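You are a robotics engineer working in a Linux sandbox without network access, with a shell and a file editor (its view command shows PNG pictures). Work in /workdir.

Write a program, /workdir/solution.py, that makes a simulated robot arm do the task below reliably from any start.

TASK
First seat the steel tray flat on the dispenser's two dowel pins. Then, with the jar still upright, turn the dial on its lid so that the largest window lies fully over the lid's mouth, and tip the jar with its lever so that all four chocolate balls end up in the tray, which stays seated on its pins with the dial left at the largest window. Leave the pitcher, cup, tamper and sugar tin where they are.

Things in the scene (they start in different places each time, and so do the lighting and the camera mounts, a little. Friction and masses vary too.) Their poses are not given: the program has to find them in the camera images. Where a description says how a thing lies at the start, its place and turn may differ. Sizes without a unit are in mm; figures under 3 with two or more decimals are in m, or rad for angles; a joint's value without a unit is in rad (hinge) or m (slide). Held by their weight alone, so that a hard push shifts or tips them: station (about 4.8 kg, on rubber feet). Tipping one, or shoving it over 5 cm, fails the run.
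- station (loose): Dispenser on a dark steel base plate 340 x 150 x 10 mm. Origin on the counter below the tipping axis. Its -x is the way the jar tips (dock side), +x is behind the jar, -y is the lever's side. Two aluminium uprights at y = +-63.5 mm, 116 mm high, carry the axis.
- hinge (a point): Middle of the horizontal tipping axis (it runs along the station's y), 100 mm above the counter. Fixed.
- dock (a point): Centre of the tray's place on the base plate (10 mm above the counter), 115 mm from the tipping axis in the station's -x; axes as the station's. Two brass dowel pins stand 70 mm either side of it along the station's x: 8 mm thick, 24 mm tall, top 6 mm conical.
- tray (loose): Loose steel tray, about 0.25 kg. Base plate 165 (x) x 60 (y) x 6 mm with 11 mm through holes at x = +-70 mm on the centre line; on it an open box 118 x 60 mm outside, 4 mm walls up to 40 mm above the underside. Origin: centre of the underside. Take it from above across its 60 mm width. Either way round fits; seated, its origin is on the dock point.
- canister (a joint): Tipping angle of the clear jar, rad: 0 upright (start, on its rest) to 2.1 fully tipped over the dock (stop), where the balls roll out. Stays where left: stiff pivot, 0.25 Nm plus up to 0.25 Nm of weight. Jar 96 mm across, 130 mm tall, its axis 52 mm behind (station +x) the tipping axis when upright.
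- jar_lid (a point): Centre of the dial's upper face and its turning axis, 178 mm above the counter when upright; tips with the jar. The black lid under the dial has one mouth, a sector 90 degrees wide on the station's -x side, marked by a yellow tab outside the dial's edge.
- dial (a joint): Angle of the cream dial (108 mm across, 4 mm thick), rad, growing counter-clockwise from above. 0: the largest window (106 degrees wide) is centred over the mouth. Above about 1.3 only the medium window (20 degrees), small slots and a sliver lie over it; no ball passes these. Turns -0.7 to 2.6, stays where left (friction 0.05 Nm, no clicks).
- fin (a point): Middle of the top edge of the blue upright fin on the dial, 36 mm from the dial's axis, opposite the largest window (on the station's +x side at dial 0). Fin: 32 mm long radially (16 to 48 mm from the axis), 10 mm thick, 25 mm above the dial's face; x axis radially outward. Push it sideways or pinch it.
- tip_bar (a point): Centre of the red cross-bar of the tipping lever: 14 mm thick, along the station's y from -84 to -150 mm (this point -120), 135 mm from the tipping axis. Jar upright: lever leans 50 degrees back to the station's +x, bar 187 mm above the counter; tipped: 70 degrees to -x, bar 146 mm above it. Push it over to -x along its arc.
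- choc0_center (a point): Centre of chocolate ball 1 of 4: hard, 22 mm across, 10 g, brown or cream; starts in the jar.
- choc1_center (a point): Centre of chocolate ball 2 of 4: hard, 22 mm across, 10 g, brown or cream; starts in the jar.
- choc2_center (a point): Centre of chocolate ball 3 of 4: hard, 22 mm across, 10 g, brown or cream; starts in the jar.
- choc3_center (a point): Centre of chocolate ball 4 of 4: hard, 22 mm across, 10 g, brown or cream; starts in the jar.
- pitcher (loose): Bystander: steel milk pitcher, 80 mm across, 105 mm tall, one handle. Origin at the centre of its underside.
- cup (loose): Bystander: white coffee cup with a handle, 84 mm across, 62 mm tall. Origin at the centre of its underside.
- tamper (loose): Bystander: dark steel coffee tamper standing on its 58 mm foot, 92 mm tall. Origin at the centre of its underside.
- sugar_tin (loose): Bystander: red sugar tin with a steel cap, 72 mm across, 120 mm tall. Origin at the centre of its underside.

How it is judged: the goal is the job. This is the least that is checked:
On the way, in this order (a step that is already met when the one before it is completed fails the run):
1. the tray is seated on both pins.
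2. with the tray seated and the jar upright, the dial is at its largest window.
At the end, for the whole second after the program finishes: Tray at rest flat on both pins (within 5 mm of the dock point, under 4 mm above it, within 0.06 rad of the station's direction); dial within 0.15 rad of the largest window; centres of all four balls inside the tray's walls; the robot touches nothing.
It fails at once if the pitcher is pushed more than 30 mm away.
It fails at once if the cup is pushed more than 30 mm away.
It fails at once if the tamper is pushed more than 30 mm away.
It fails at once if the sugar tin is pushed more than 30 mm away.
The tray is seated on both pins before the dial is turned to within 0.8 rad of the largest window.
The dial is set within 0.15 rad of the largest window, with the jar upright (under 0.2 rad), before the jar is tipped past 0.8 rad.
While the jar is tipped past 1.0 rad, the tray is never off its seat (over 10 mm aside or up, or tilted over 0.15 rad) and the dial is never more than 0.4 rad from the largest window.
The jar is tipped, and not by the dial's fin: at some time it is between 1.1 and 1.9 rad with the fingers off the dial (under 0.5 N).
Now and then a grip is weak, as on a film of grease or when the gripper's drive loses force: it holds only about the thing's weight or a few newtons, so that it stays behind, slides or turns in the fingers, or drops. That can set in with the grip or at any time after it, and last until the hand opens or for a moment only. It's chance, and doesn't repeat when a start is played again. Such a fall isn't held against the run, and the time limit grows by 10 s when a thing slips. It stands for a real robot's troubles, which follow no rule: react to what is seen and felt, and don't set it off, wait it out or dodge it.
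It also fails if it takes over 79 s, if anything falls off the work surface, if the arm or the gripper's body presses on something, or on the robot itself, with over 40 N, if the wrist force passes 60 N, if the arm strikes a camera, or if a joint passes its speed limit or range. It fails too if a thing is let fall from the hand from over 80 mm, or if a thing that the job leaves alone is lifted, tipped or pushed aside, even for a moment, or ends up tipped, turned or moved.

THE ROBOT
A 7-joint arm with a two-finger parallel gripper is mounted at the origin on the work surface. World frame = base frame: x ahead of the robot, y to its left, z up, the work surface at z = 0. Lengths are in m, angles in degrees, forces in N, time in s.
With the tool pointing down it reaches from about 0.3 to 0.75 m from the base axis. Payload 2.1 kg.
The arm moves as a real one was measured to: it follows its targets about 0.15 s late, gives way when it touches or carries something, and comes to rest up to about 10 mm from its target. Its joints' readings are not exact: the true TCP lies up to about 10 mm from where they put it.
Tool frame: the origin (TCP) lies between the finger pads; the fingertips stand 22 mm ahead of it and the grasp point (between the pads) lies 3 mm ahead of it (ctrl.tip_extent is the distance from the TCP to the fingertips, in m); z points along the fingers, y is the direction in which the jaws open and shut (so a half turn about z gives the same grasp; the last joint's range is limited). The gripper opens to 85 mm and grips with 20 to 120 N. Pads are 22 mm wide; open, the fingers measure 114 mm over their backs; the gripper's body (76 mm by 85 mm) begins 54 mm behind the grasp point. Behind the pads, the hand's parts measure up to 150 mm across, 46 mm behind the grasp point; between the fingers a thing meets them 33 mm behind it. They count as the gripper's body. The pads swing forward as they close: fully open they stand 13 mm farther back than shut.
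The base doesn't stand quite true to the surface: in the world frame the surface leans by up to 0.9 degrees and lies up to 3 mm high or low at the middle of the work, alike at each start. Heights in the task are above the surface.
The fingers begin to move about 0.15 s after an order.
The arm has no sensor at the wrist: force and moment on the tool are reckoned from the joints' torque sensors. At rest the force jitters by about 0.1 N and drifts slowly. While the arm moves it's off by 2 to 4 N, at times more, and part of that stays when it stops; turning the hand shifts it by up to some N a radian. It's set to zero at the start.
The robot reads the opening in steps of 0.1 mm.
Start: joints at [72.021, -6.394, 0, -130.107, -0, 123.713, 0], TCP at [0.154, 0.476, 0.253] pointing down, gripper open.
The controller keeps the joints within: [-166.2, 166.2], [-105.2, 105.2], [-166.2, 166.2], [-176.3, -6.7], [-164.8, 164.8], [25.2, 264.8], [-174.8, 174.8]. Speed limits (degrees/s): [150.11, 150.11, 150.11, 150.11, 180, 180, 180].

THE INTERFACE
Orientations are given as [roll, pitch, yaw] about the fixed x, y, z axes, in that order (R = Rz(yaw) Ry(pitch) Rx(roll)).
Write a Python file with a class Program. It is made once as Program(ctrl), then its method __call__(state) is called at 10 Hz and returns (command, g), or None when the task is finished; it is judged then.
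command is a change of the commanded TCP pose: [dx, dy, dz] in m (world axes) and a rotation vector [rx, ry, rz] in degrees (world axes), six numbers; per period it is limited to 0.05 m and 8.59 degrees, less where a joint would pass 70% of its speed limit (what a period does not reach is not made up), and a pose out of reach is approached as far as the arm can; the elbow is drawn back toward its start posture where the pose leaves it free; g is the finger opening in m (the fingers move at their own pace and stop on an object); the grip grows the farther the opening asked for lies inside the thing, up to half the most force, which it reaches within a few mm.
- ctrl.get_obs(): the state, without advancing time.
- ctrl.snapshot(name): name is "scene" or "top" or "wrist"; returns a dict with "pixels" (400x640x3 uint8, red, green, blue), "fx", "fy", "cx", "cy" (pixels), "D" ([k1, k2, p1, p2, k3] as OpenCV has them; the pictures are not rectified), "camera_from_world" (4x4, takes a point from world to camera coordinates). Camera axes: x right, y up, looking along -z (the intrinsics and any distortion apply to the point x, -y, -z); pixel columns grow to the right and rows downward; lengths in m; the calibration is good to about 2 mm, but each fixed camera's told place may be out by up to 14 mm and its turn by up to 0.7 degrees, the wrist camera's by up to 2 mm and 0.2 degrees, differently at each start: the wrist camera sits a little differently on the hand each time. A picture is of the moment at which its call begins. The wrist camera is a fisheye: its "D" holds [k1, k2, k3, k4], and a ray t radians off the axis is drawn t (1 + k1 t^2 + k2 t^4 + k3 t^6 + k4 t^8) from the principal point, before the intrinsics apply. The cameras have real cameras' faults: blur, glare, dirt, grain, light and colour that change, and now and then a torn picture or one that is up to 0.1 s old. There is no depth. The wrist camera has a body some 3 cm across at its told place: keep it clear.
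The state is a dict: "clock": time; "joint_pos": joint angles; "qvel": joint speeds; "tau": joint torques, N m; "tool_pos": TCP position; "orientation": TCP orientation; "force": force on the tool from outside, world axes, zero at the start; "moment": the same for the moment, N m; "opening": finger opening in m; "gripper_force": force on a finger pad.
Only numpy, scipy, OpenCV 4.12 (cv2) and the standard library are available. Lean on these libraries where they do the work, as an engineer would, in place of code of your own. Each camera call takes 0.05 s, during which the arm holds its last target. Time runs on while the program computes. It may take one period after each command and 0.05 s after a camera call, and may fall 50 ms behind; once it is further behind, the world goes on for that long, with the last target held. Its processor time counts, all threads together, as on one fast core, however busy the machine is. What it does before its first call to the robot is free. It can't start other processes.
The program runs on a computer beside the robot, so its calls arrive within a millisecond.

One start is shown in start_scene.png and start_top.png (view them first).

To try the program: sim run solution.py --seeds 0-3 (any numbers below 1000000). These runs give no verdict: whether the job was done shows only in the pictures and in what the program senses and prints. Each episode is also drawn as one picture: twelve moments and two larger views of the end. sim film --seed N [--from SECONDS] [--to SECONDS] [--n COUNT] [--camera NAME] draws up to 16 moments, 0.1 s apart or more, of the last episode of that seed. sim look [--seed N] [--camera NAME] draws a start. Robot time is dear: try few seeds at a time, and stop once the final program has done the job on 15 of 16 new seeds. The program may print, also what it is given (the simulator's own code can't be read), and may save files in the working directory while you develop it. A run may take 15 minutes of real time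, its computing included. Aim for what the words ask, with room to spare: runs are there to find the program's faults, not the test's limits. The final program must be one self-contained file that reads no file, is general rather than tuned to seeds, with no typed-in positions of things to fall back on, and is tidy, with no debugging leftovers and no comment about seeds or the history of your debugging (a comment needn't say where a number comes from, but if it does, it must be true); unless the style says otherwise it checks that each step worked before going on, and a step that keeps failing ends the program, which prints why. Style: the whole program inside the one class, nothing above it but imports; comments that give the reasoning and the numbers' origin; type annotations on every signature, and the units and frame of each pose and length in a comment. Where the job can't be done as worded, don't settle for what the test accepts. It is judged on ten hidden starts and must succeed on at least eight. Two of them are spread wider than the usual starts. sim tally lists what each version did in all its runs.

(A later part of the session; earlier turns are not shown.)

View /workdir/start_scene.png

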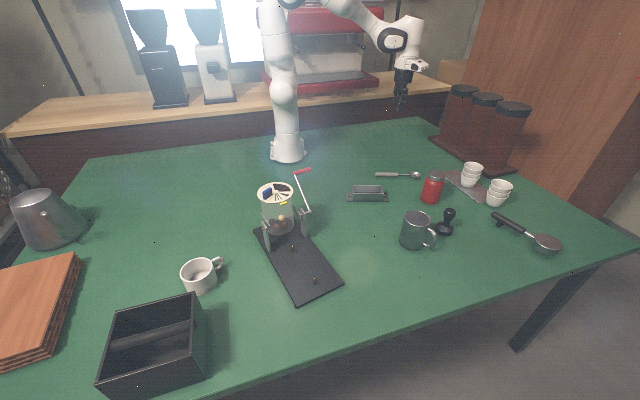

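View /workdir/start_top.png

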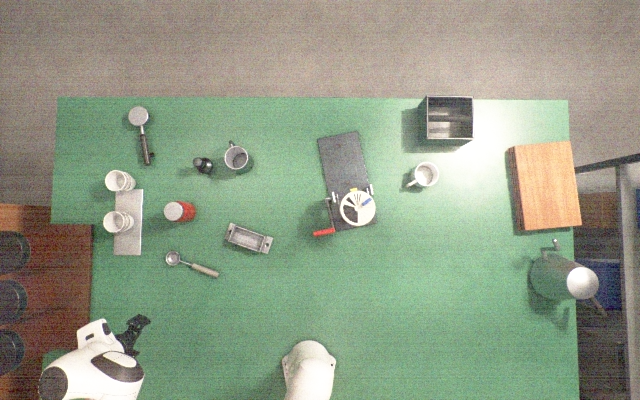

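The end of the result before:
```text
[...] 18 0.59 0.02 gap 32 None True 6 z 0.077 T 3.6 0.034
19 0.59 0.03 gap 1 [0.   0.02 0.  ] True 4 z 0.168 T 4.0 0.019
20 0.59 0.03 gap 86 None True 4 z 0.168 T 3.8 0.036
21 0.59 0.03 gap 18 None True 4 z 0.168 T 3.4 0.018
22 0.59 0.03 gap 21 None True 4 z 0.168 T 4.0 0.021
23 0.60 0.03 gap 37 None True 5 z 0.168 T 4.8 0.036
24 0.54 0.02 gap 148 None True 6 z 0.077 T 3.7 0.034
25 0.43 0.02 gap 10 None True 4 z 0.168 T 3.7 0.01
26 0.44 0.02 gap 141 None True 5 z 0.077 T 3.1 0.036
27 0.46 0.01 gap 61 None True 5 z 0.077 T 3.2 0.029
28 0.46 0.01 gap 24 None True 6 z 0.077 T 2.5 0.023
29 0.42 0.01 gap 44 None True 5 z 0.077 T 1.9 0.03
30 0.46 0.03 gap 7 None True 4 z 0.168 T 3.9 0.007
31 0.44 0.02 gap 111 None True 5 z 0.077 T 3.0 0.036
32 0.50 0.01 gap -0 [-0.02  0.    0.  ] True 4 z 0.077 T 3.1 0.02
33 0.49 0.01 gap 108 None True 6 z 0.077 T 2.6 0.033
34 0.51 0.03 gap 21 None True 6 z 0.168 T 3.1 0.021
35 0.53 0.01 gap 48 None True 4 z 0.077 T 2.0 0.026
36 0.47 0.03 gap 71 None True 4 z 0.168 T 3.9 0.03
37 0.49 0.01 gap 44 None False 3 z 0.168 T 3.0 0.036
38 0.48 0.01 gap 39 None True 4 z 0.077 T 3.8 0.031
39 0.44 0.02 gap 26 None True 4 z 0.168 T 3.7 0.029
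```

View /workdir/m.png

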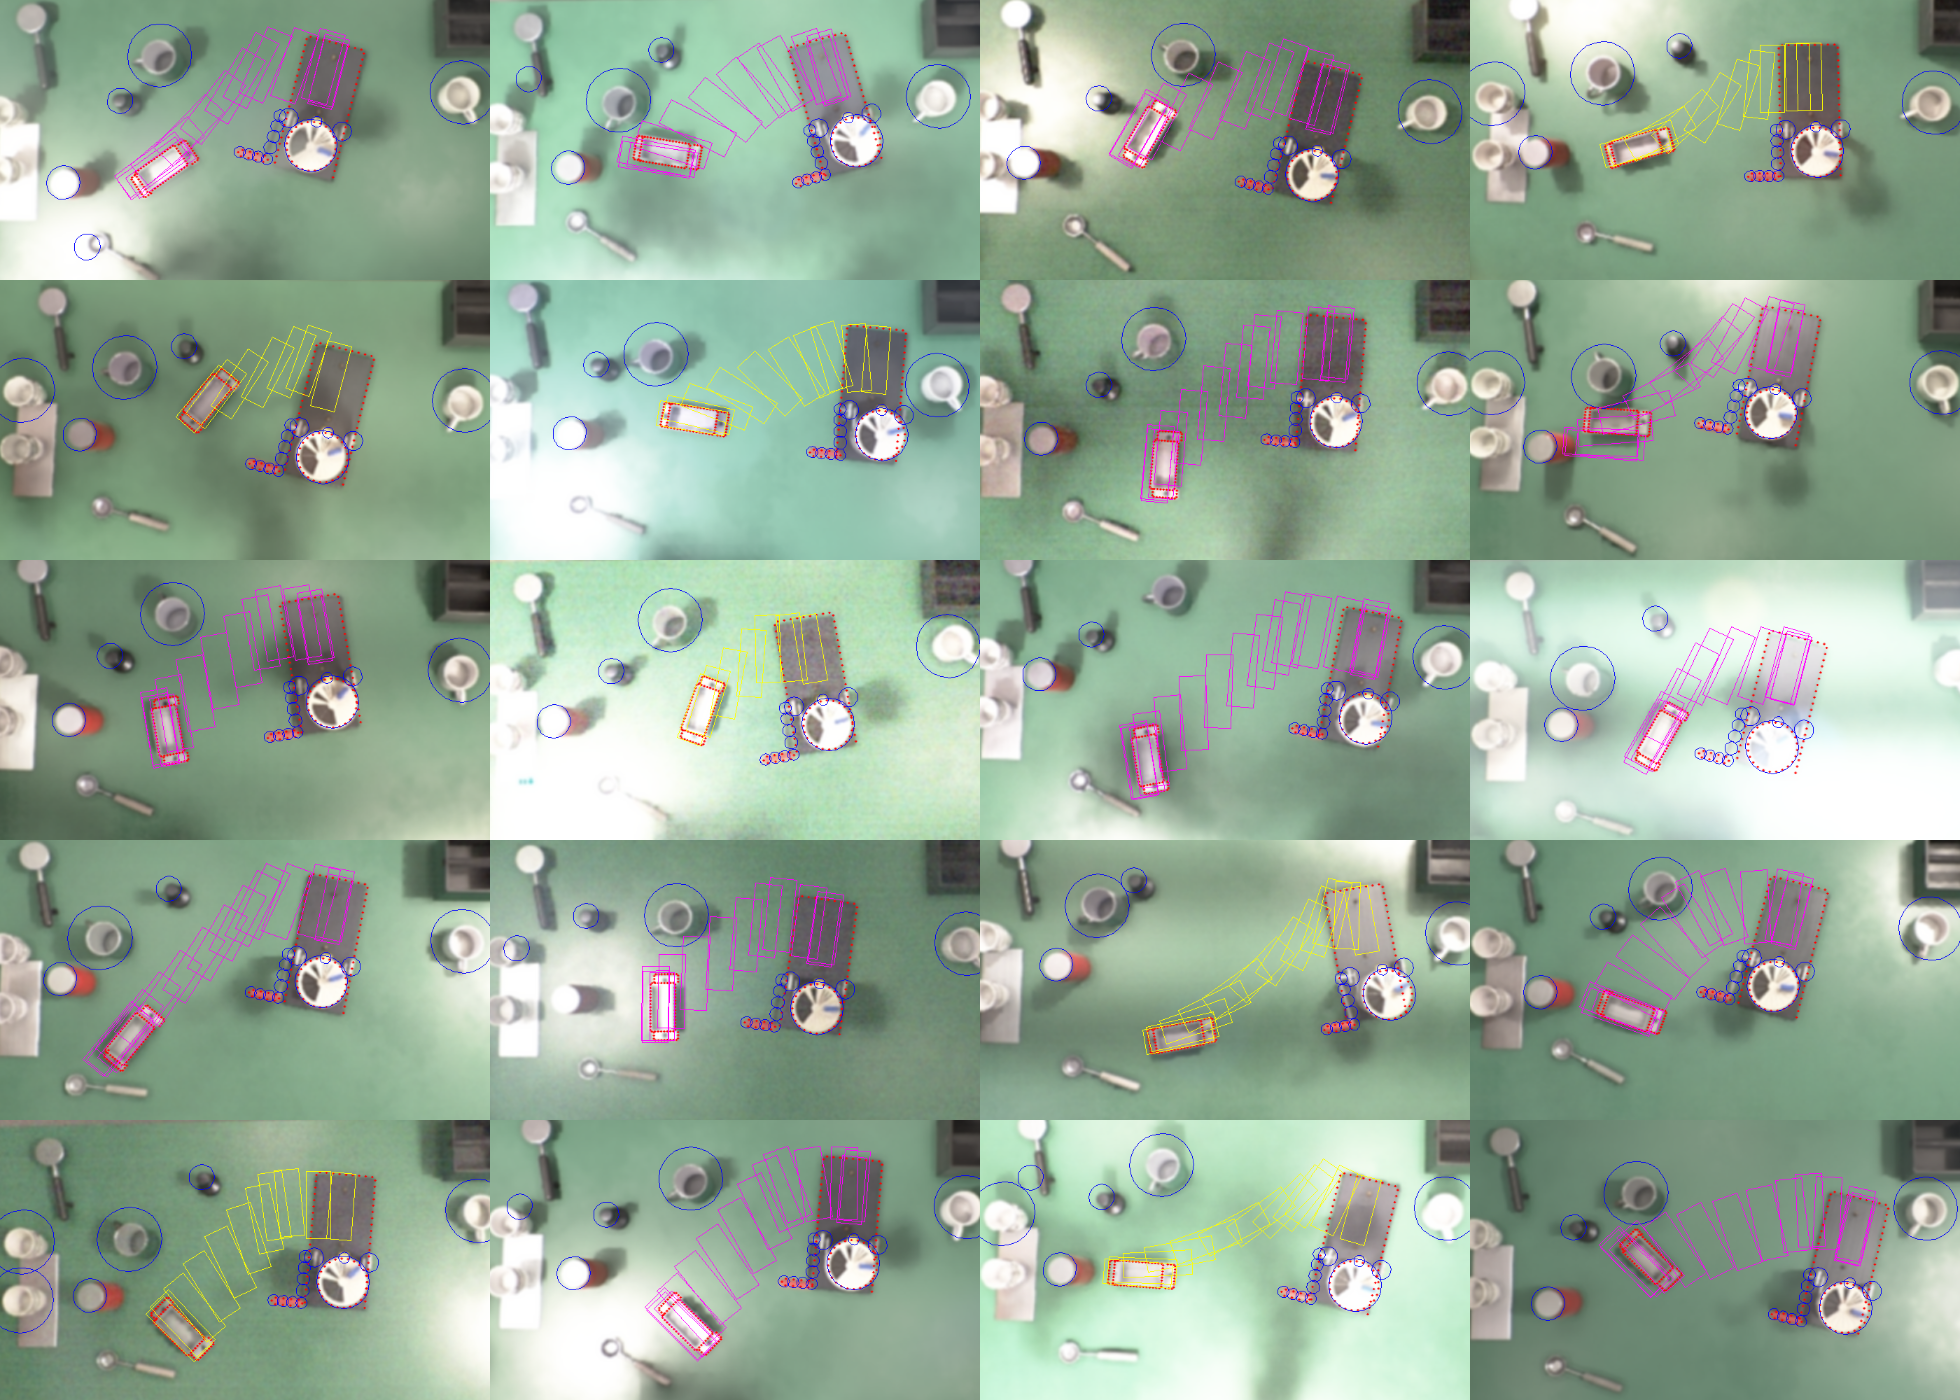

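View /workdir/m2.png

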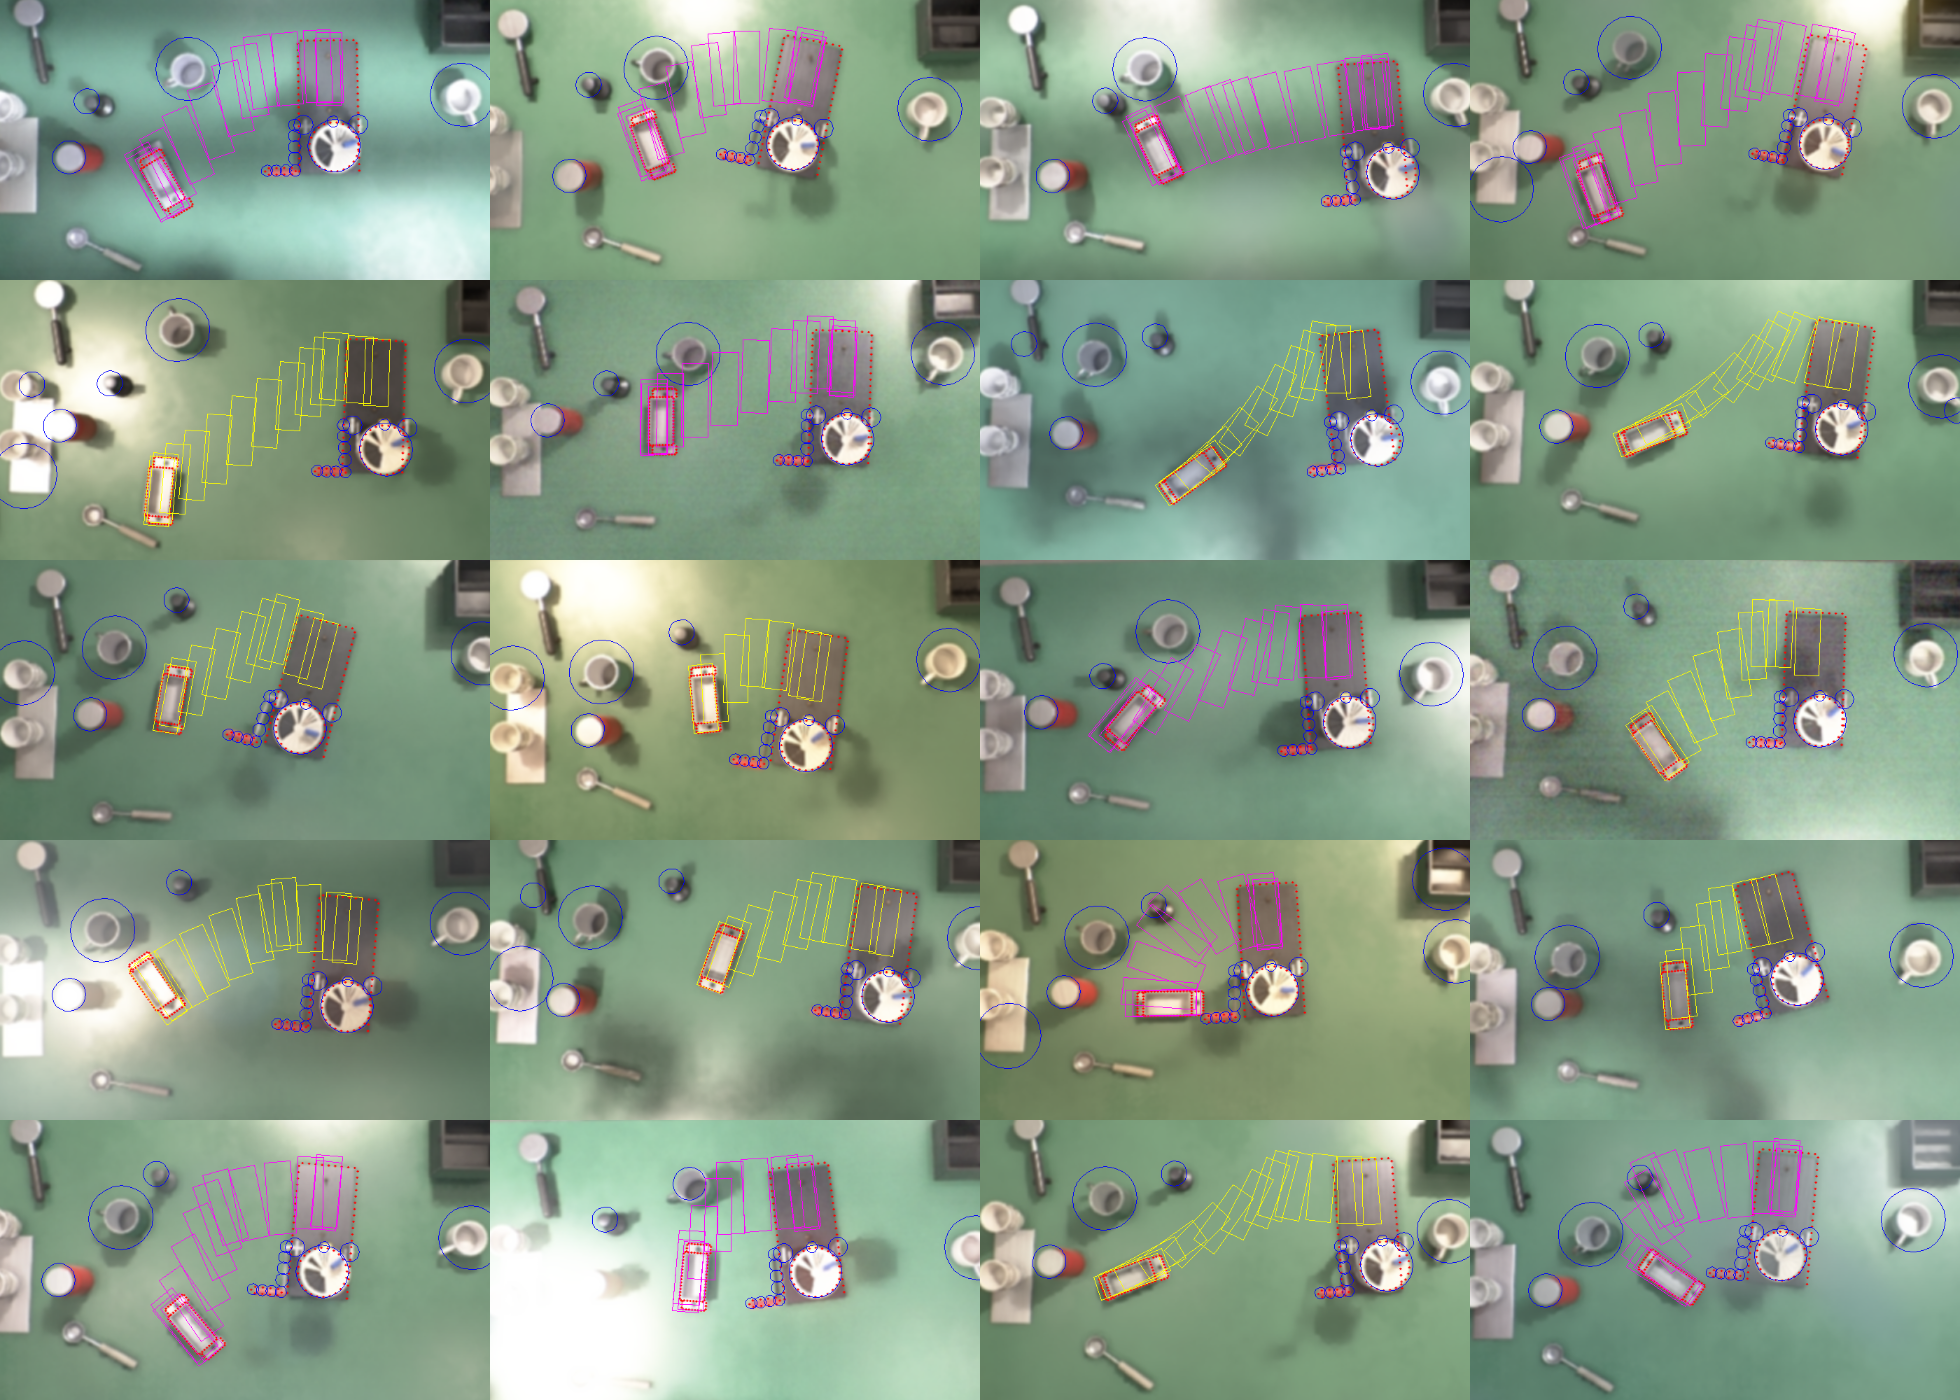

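```bash
cd /workdir; time sim run dev.py --seeds 3; python3 show.py -
```

View /workdir/m.png

```text
seed 3: ran (51.64 s, 1.14 s of it while the program computed)
  peaks (forces smoothed over 0.04 s; joint_speed as a share of its limit): {'wrist_N': 16.13, 'joint_speed': 0.54}
  printed:
    data/r1617900_9624.pkl
        4.6 [9] station_shape 0.61 [ 561.5 -128.8    8. ] [   1.13    0.13 -177.55]
        4.6 [9] station_shape 0.33 [ 551.  -129.6   -1.9] [   0.05    0.85 -177.17]
        8.4 [12] tray_shape 0.74 [519.4 316.    5.5] [  0.03  -0.63 -72.74]
        8.4 [12] tray_shape 0.47 [511.7 341.1   4.9] [  0.02   0.38 -72.95]
       10.5 [15] tray_shape 0.56 [515.7 319.6   4.7] [  0.15  -1.33 -72.39]
       14.9 [18] tray_shape 0.56 [517.6 322.   34.9] [  0.45  -0.16 -72.37]
      route [[0.515, 0.32, 0.078, -1.263], [0.686, 0.019, 0.078, -0.283], [0.697, -0.123, 0.078, 0.043], [0.697, -0.123, 0.085, 0.043]] True
       18.8 [21] tray_shape 0.61 [ 696.  -122.4   58.5] [-1.21 -0.81  2.85]
       18.8 [21] dock_shape 0.54 [ 562.5 -124.7    6.3] [   1.24   -0.1  -177.21]
       20.1 [24] tray_shape 0.61 [ 676.9 -118.8   47.6] [-1.24 -0.03  2.69]
       20.1 [24] dock_shape 0.66 [ 562.5 -124.5    6.5] [   1.24    0.02 -176.65]
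       25.3 [27] tray_shape 0.76 [ 677.8 -124.4   18.6] [-1.22 -0.08  3.  ]
       25.3 [27] tray_shape 0.49 [ 663.8 -124.4   17.5] [-0.11 -0.35  3.28]
       25.3 [27] dock_shape 0.59 [ 563.7 -129.2    6. ] [   1.22    0.24 -177.4 ]
     25.3 s: the tray is seated
       28.1 [30] dial_shape 0.85 [ 509.8 -125.1  186.6] [  0.52  -1.28 -96.86]
       36.2 [33] dial_shape 0.81 [ 510.8 -125.5  185.5] [   1.61    0.2  -176.92]
     36.2 s: the dial is at 0.008 rad
       38.5 [36] station_shape 0.51 [ 566.6 -125.6    7.8] [   1.34    0.93 -177.16]
seed 3 drawn, picture: /workdir/pics/film_4_3.png
1 run

real	1m16.767s
user	0m0.030s
sys	0m0.008s
```

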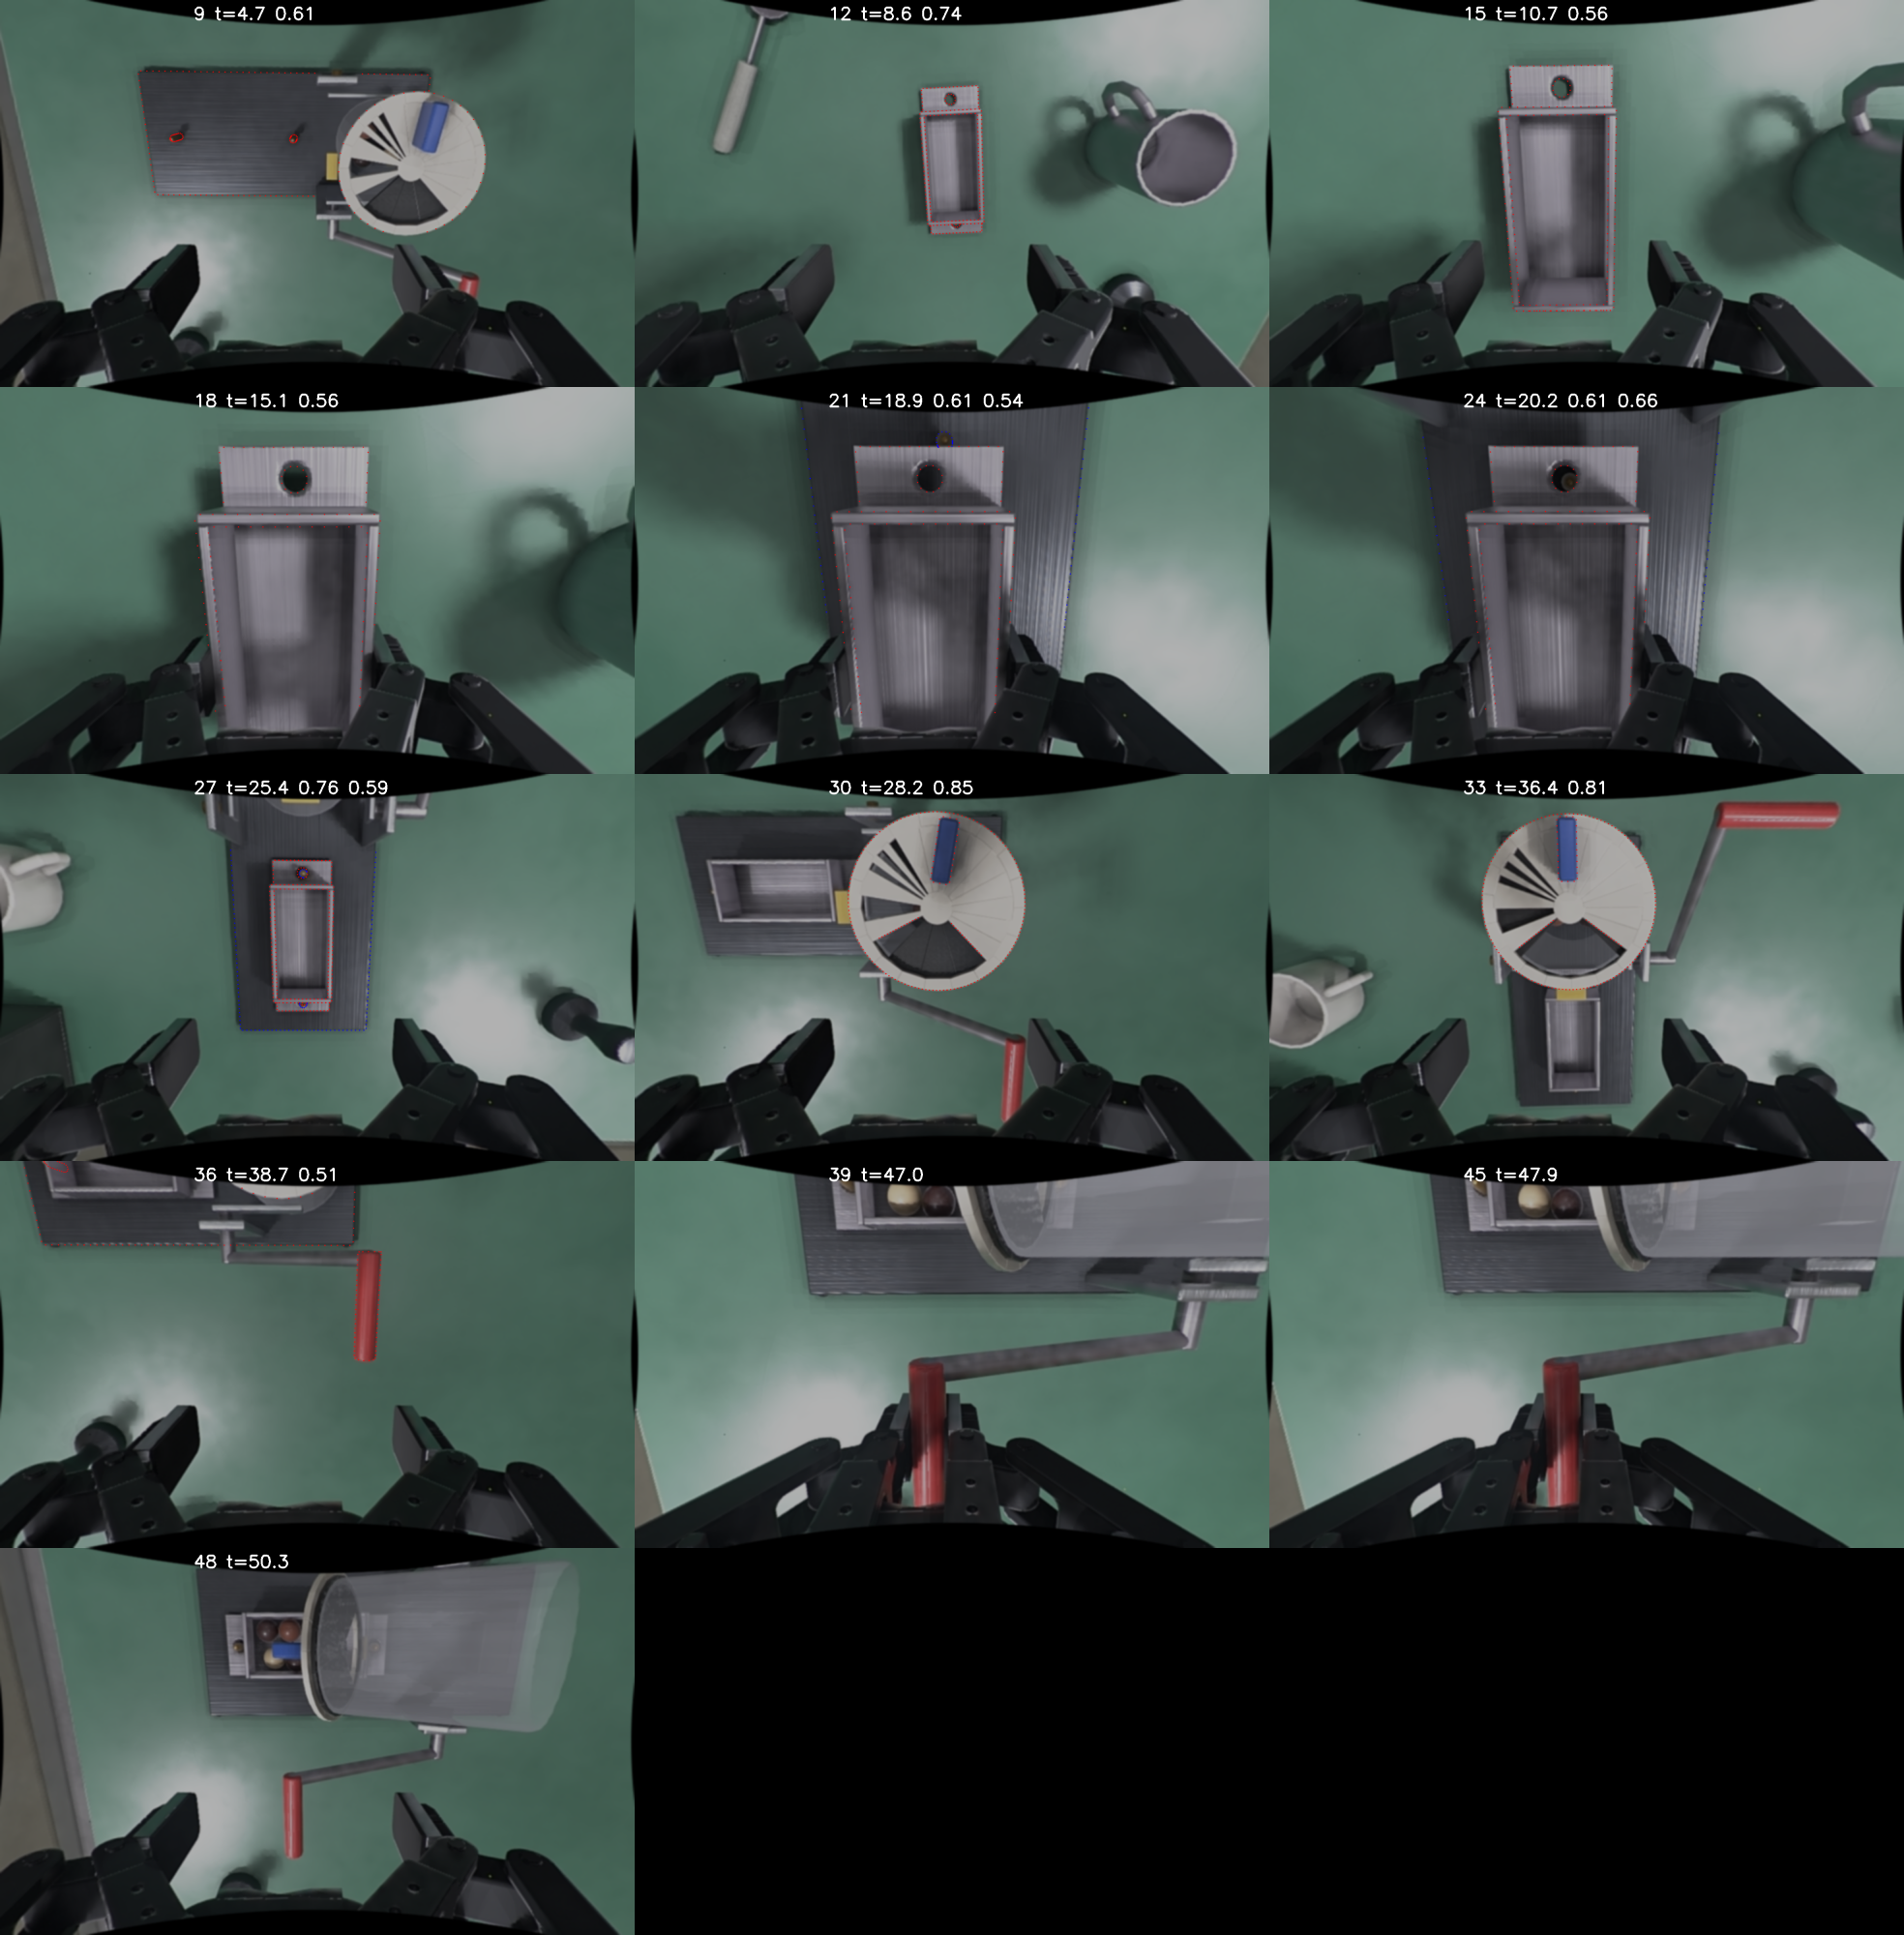

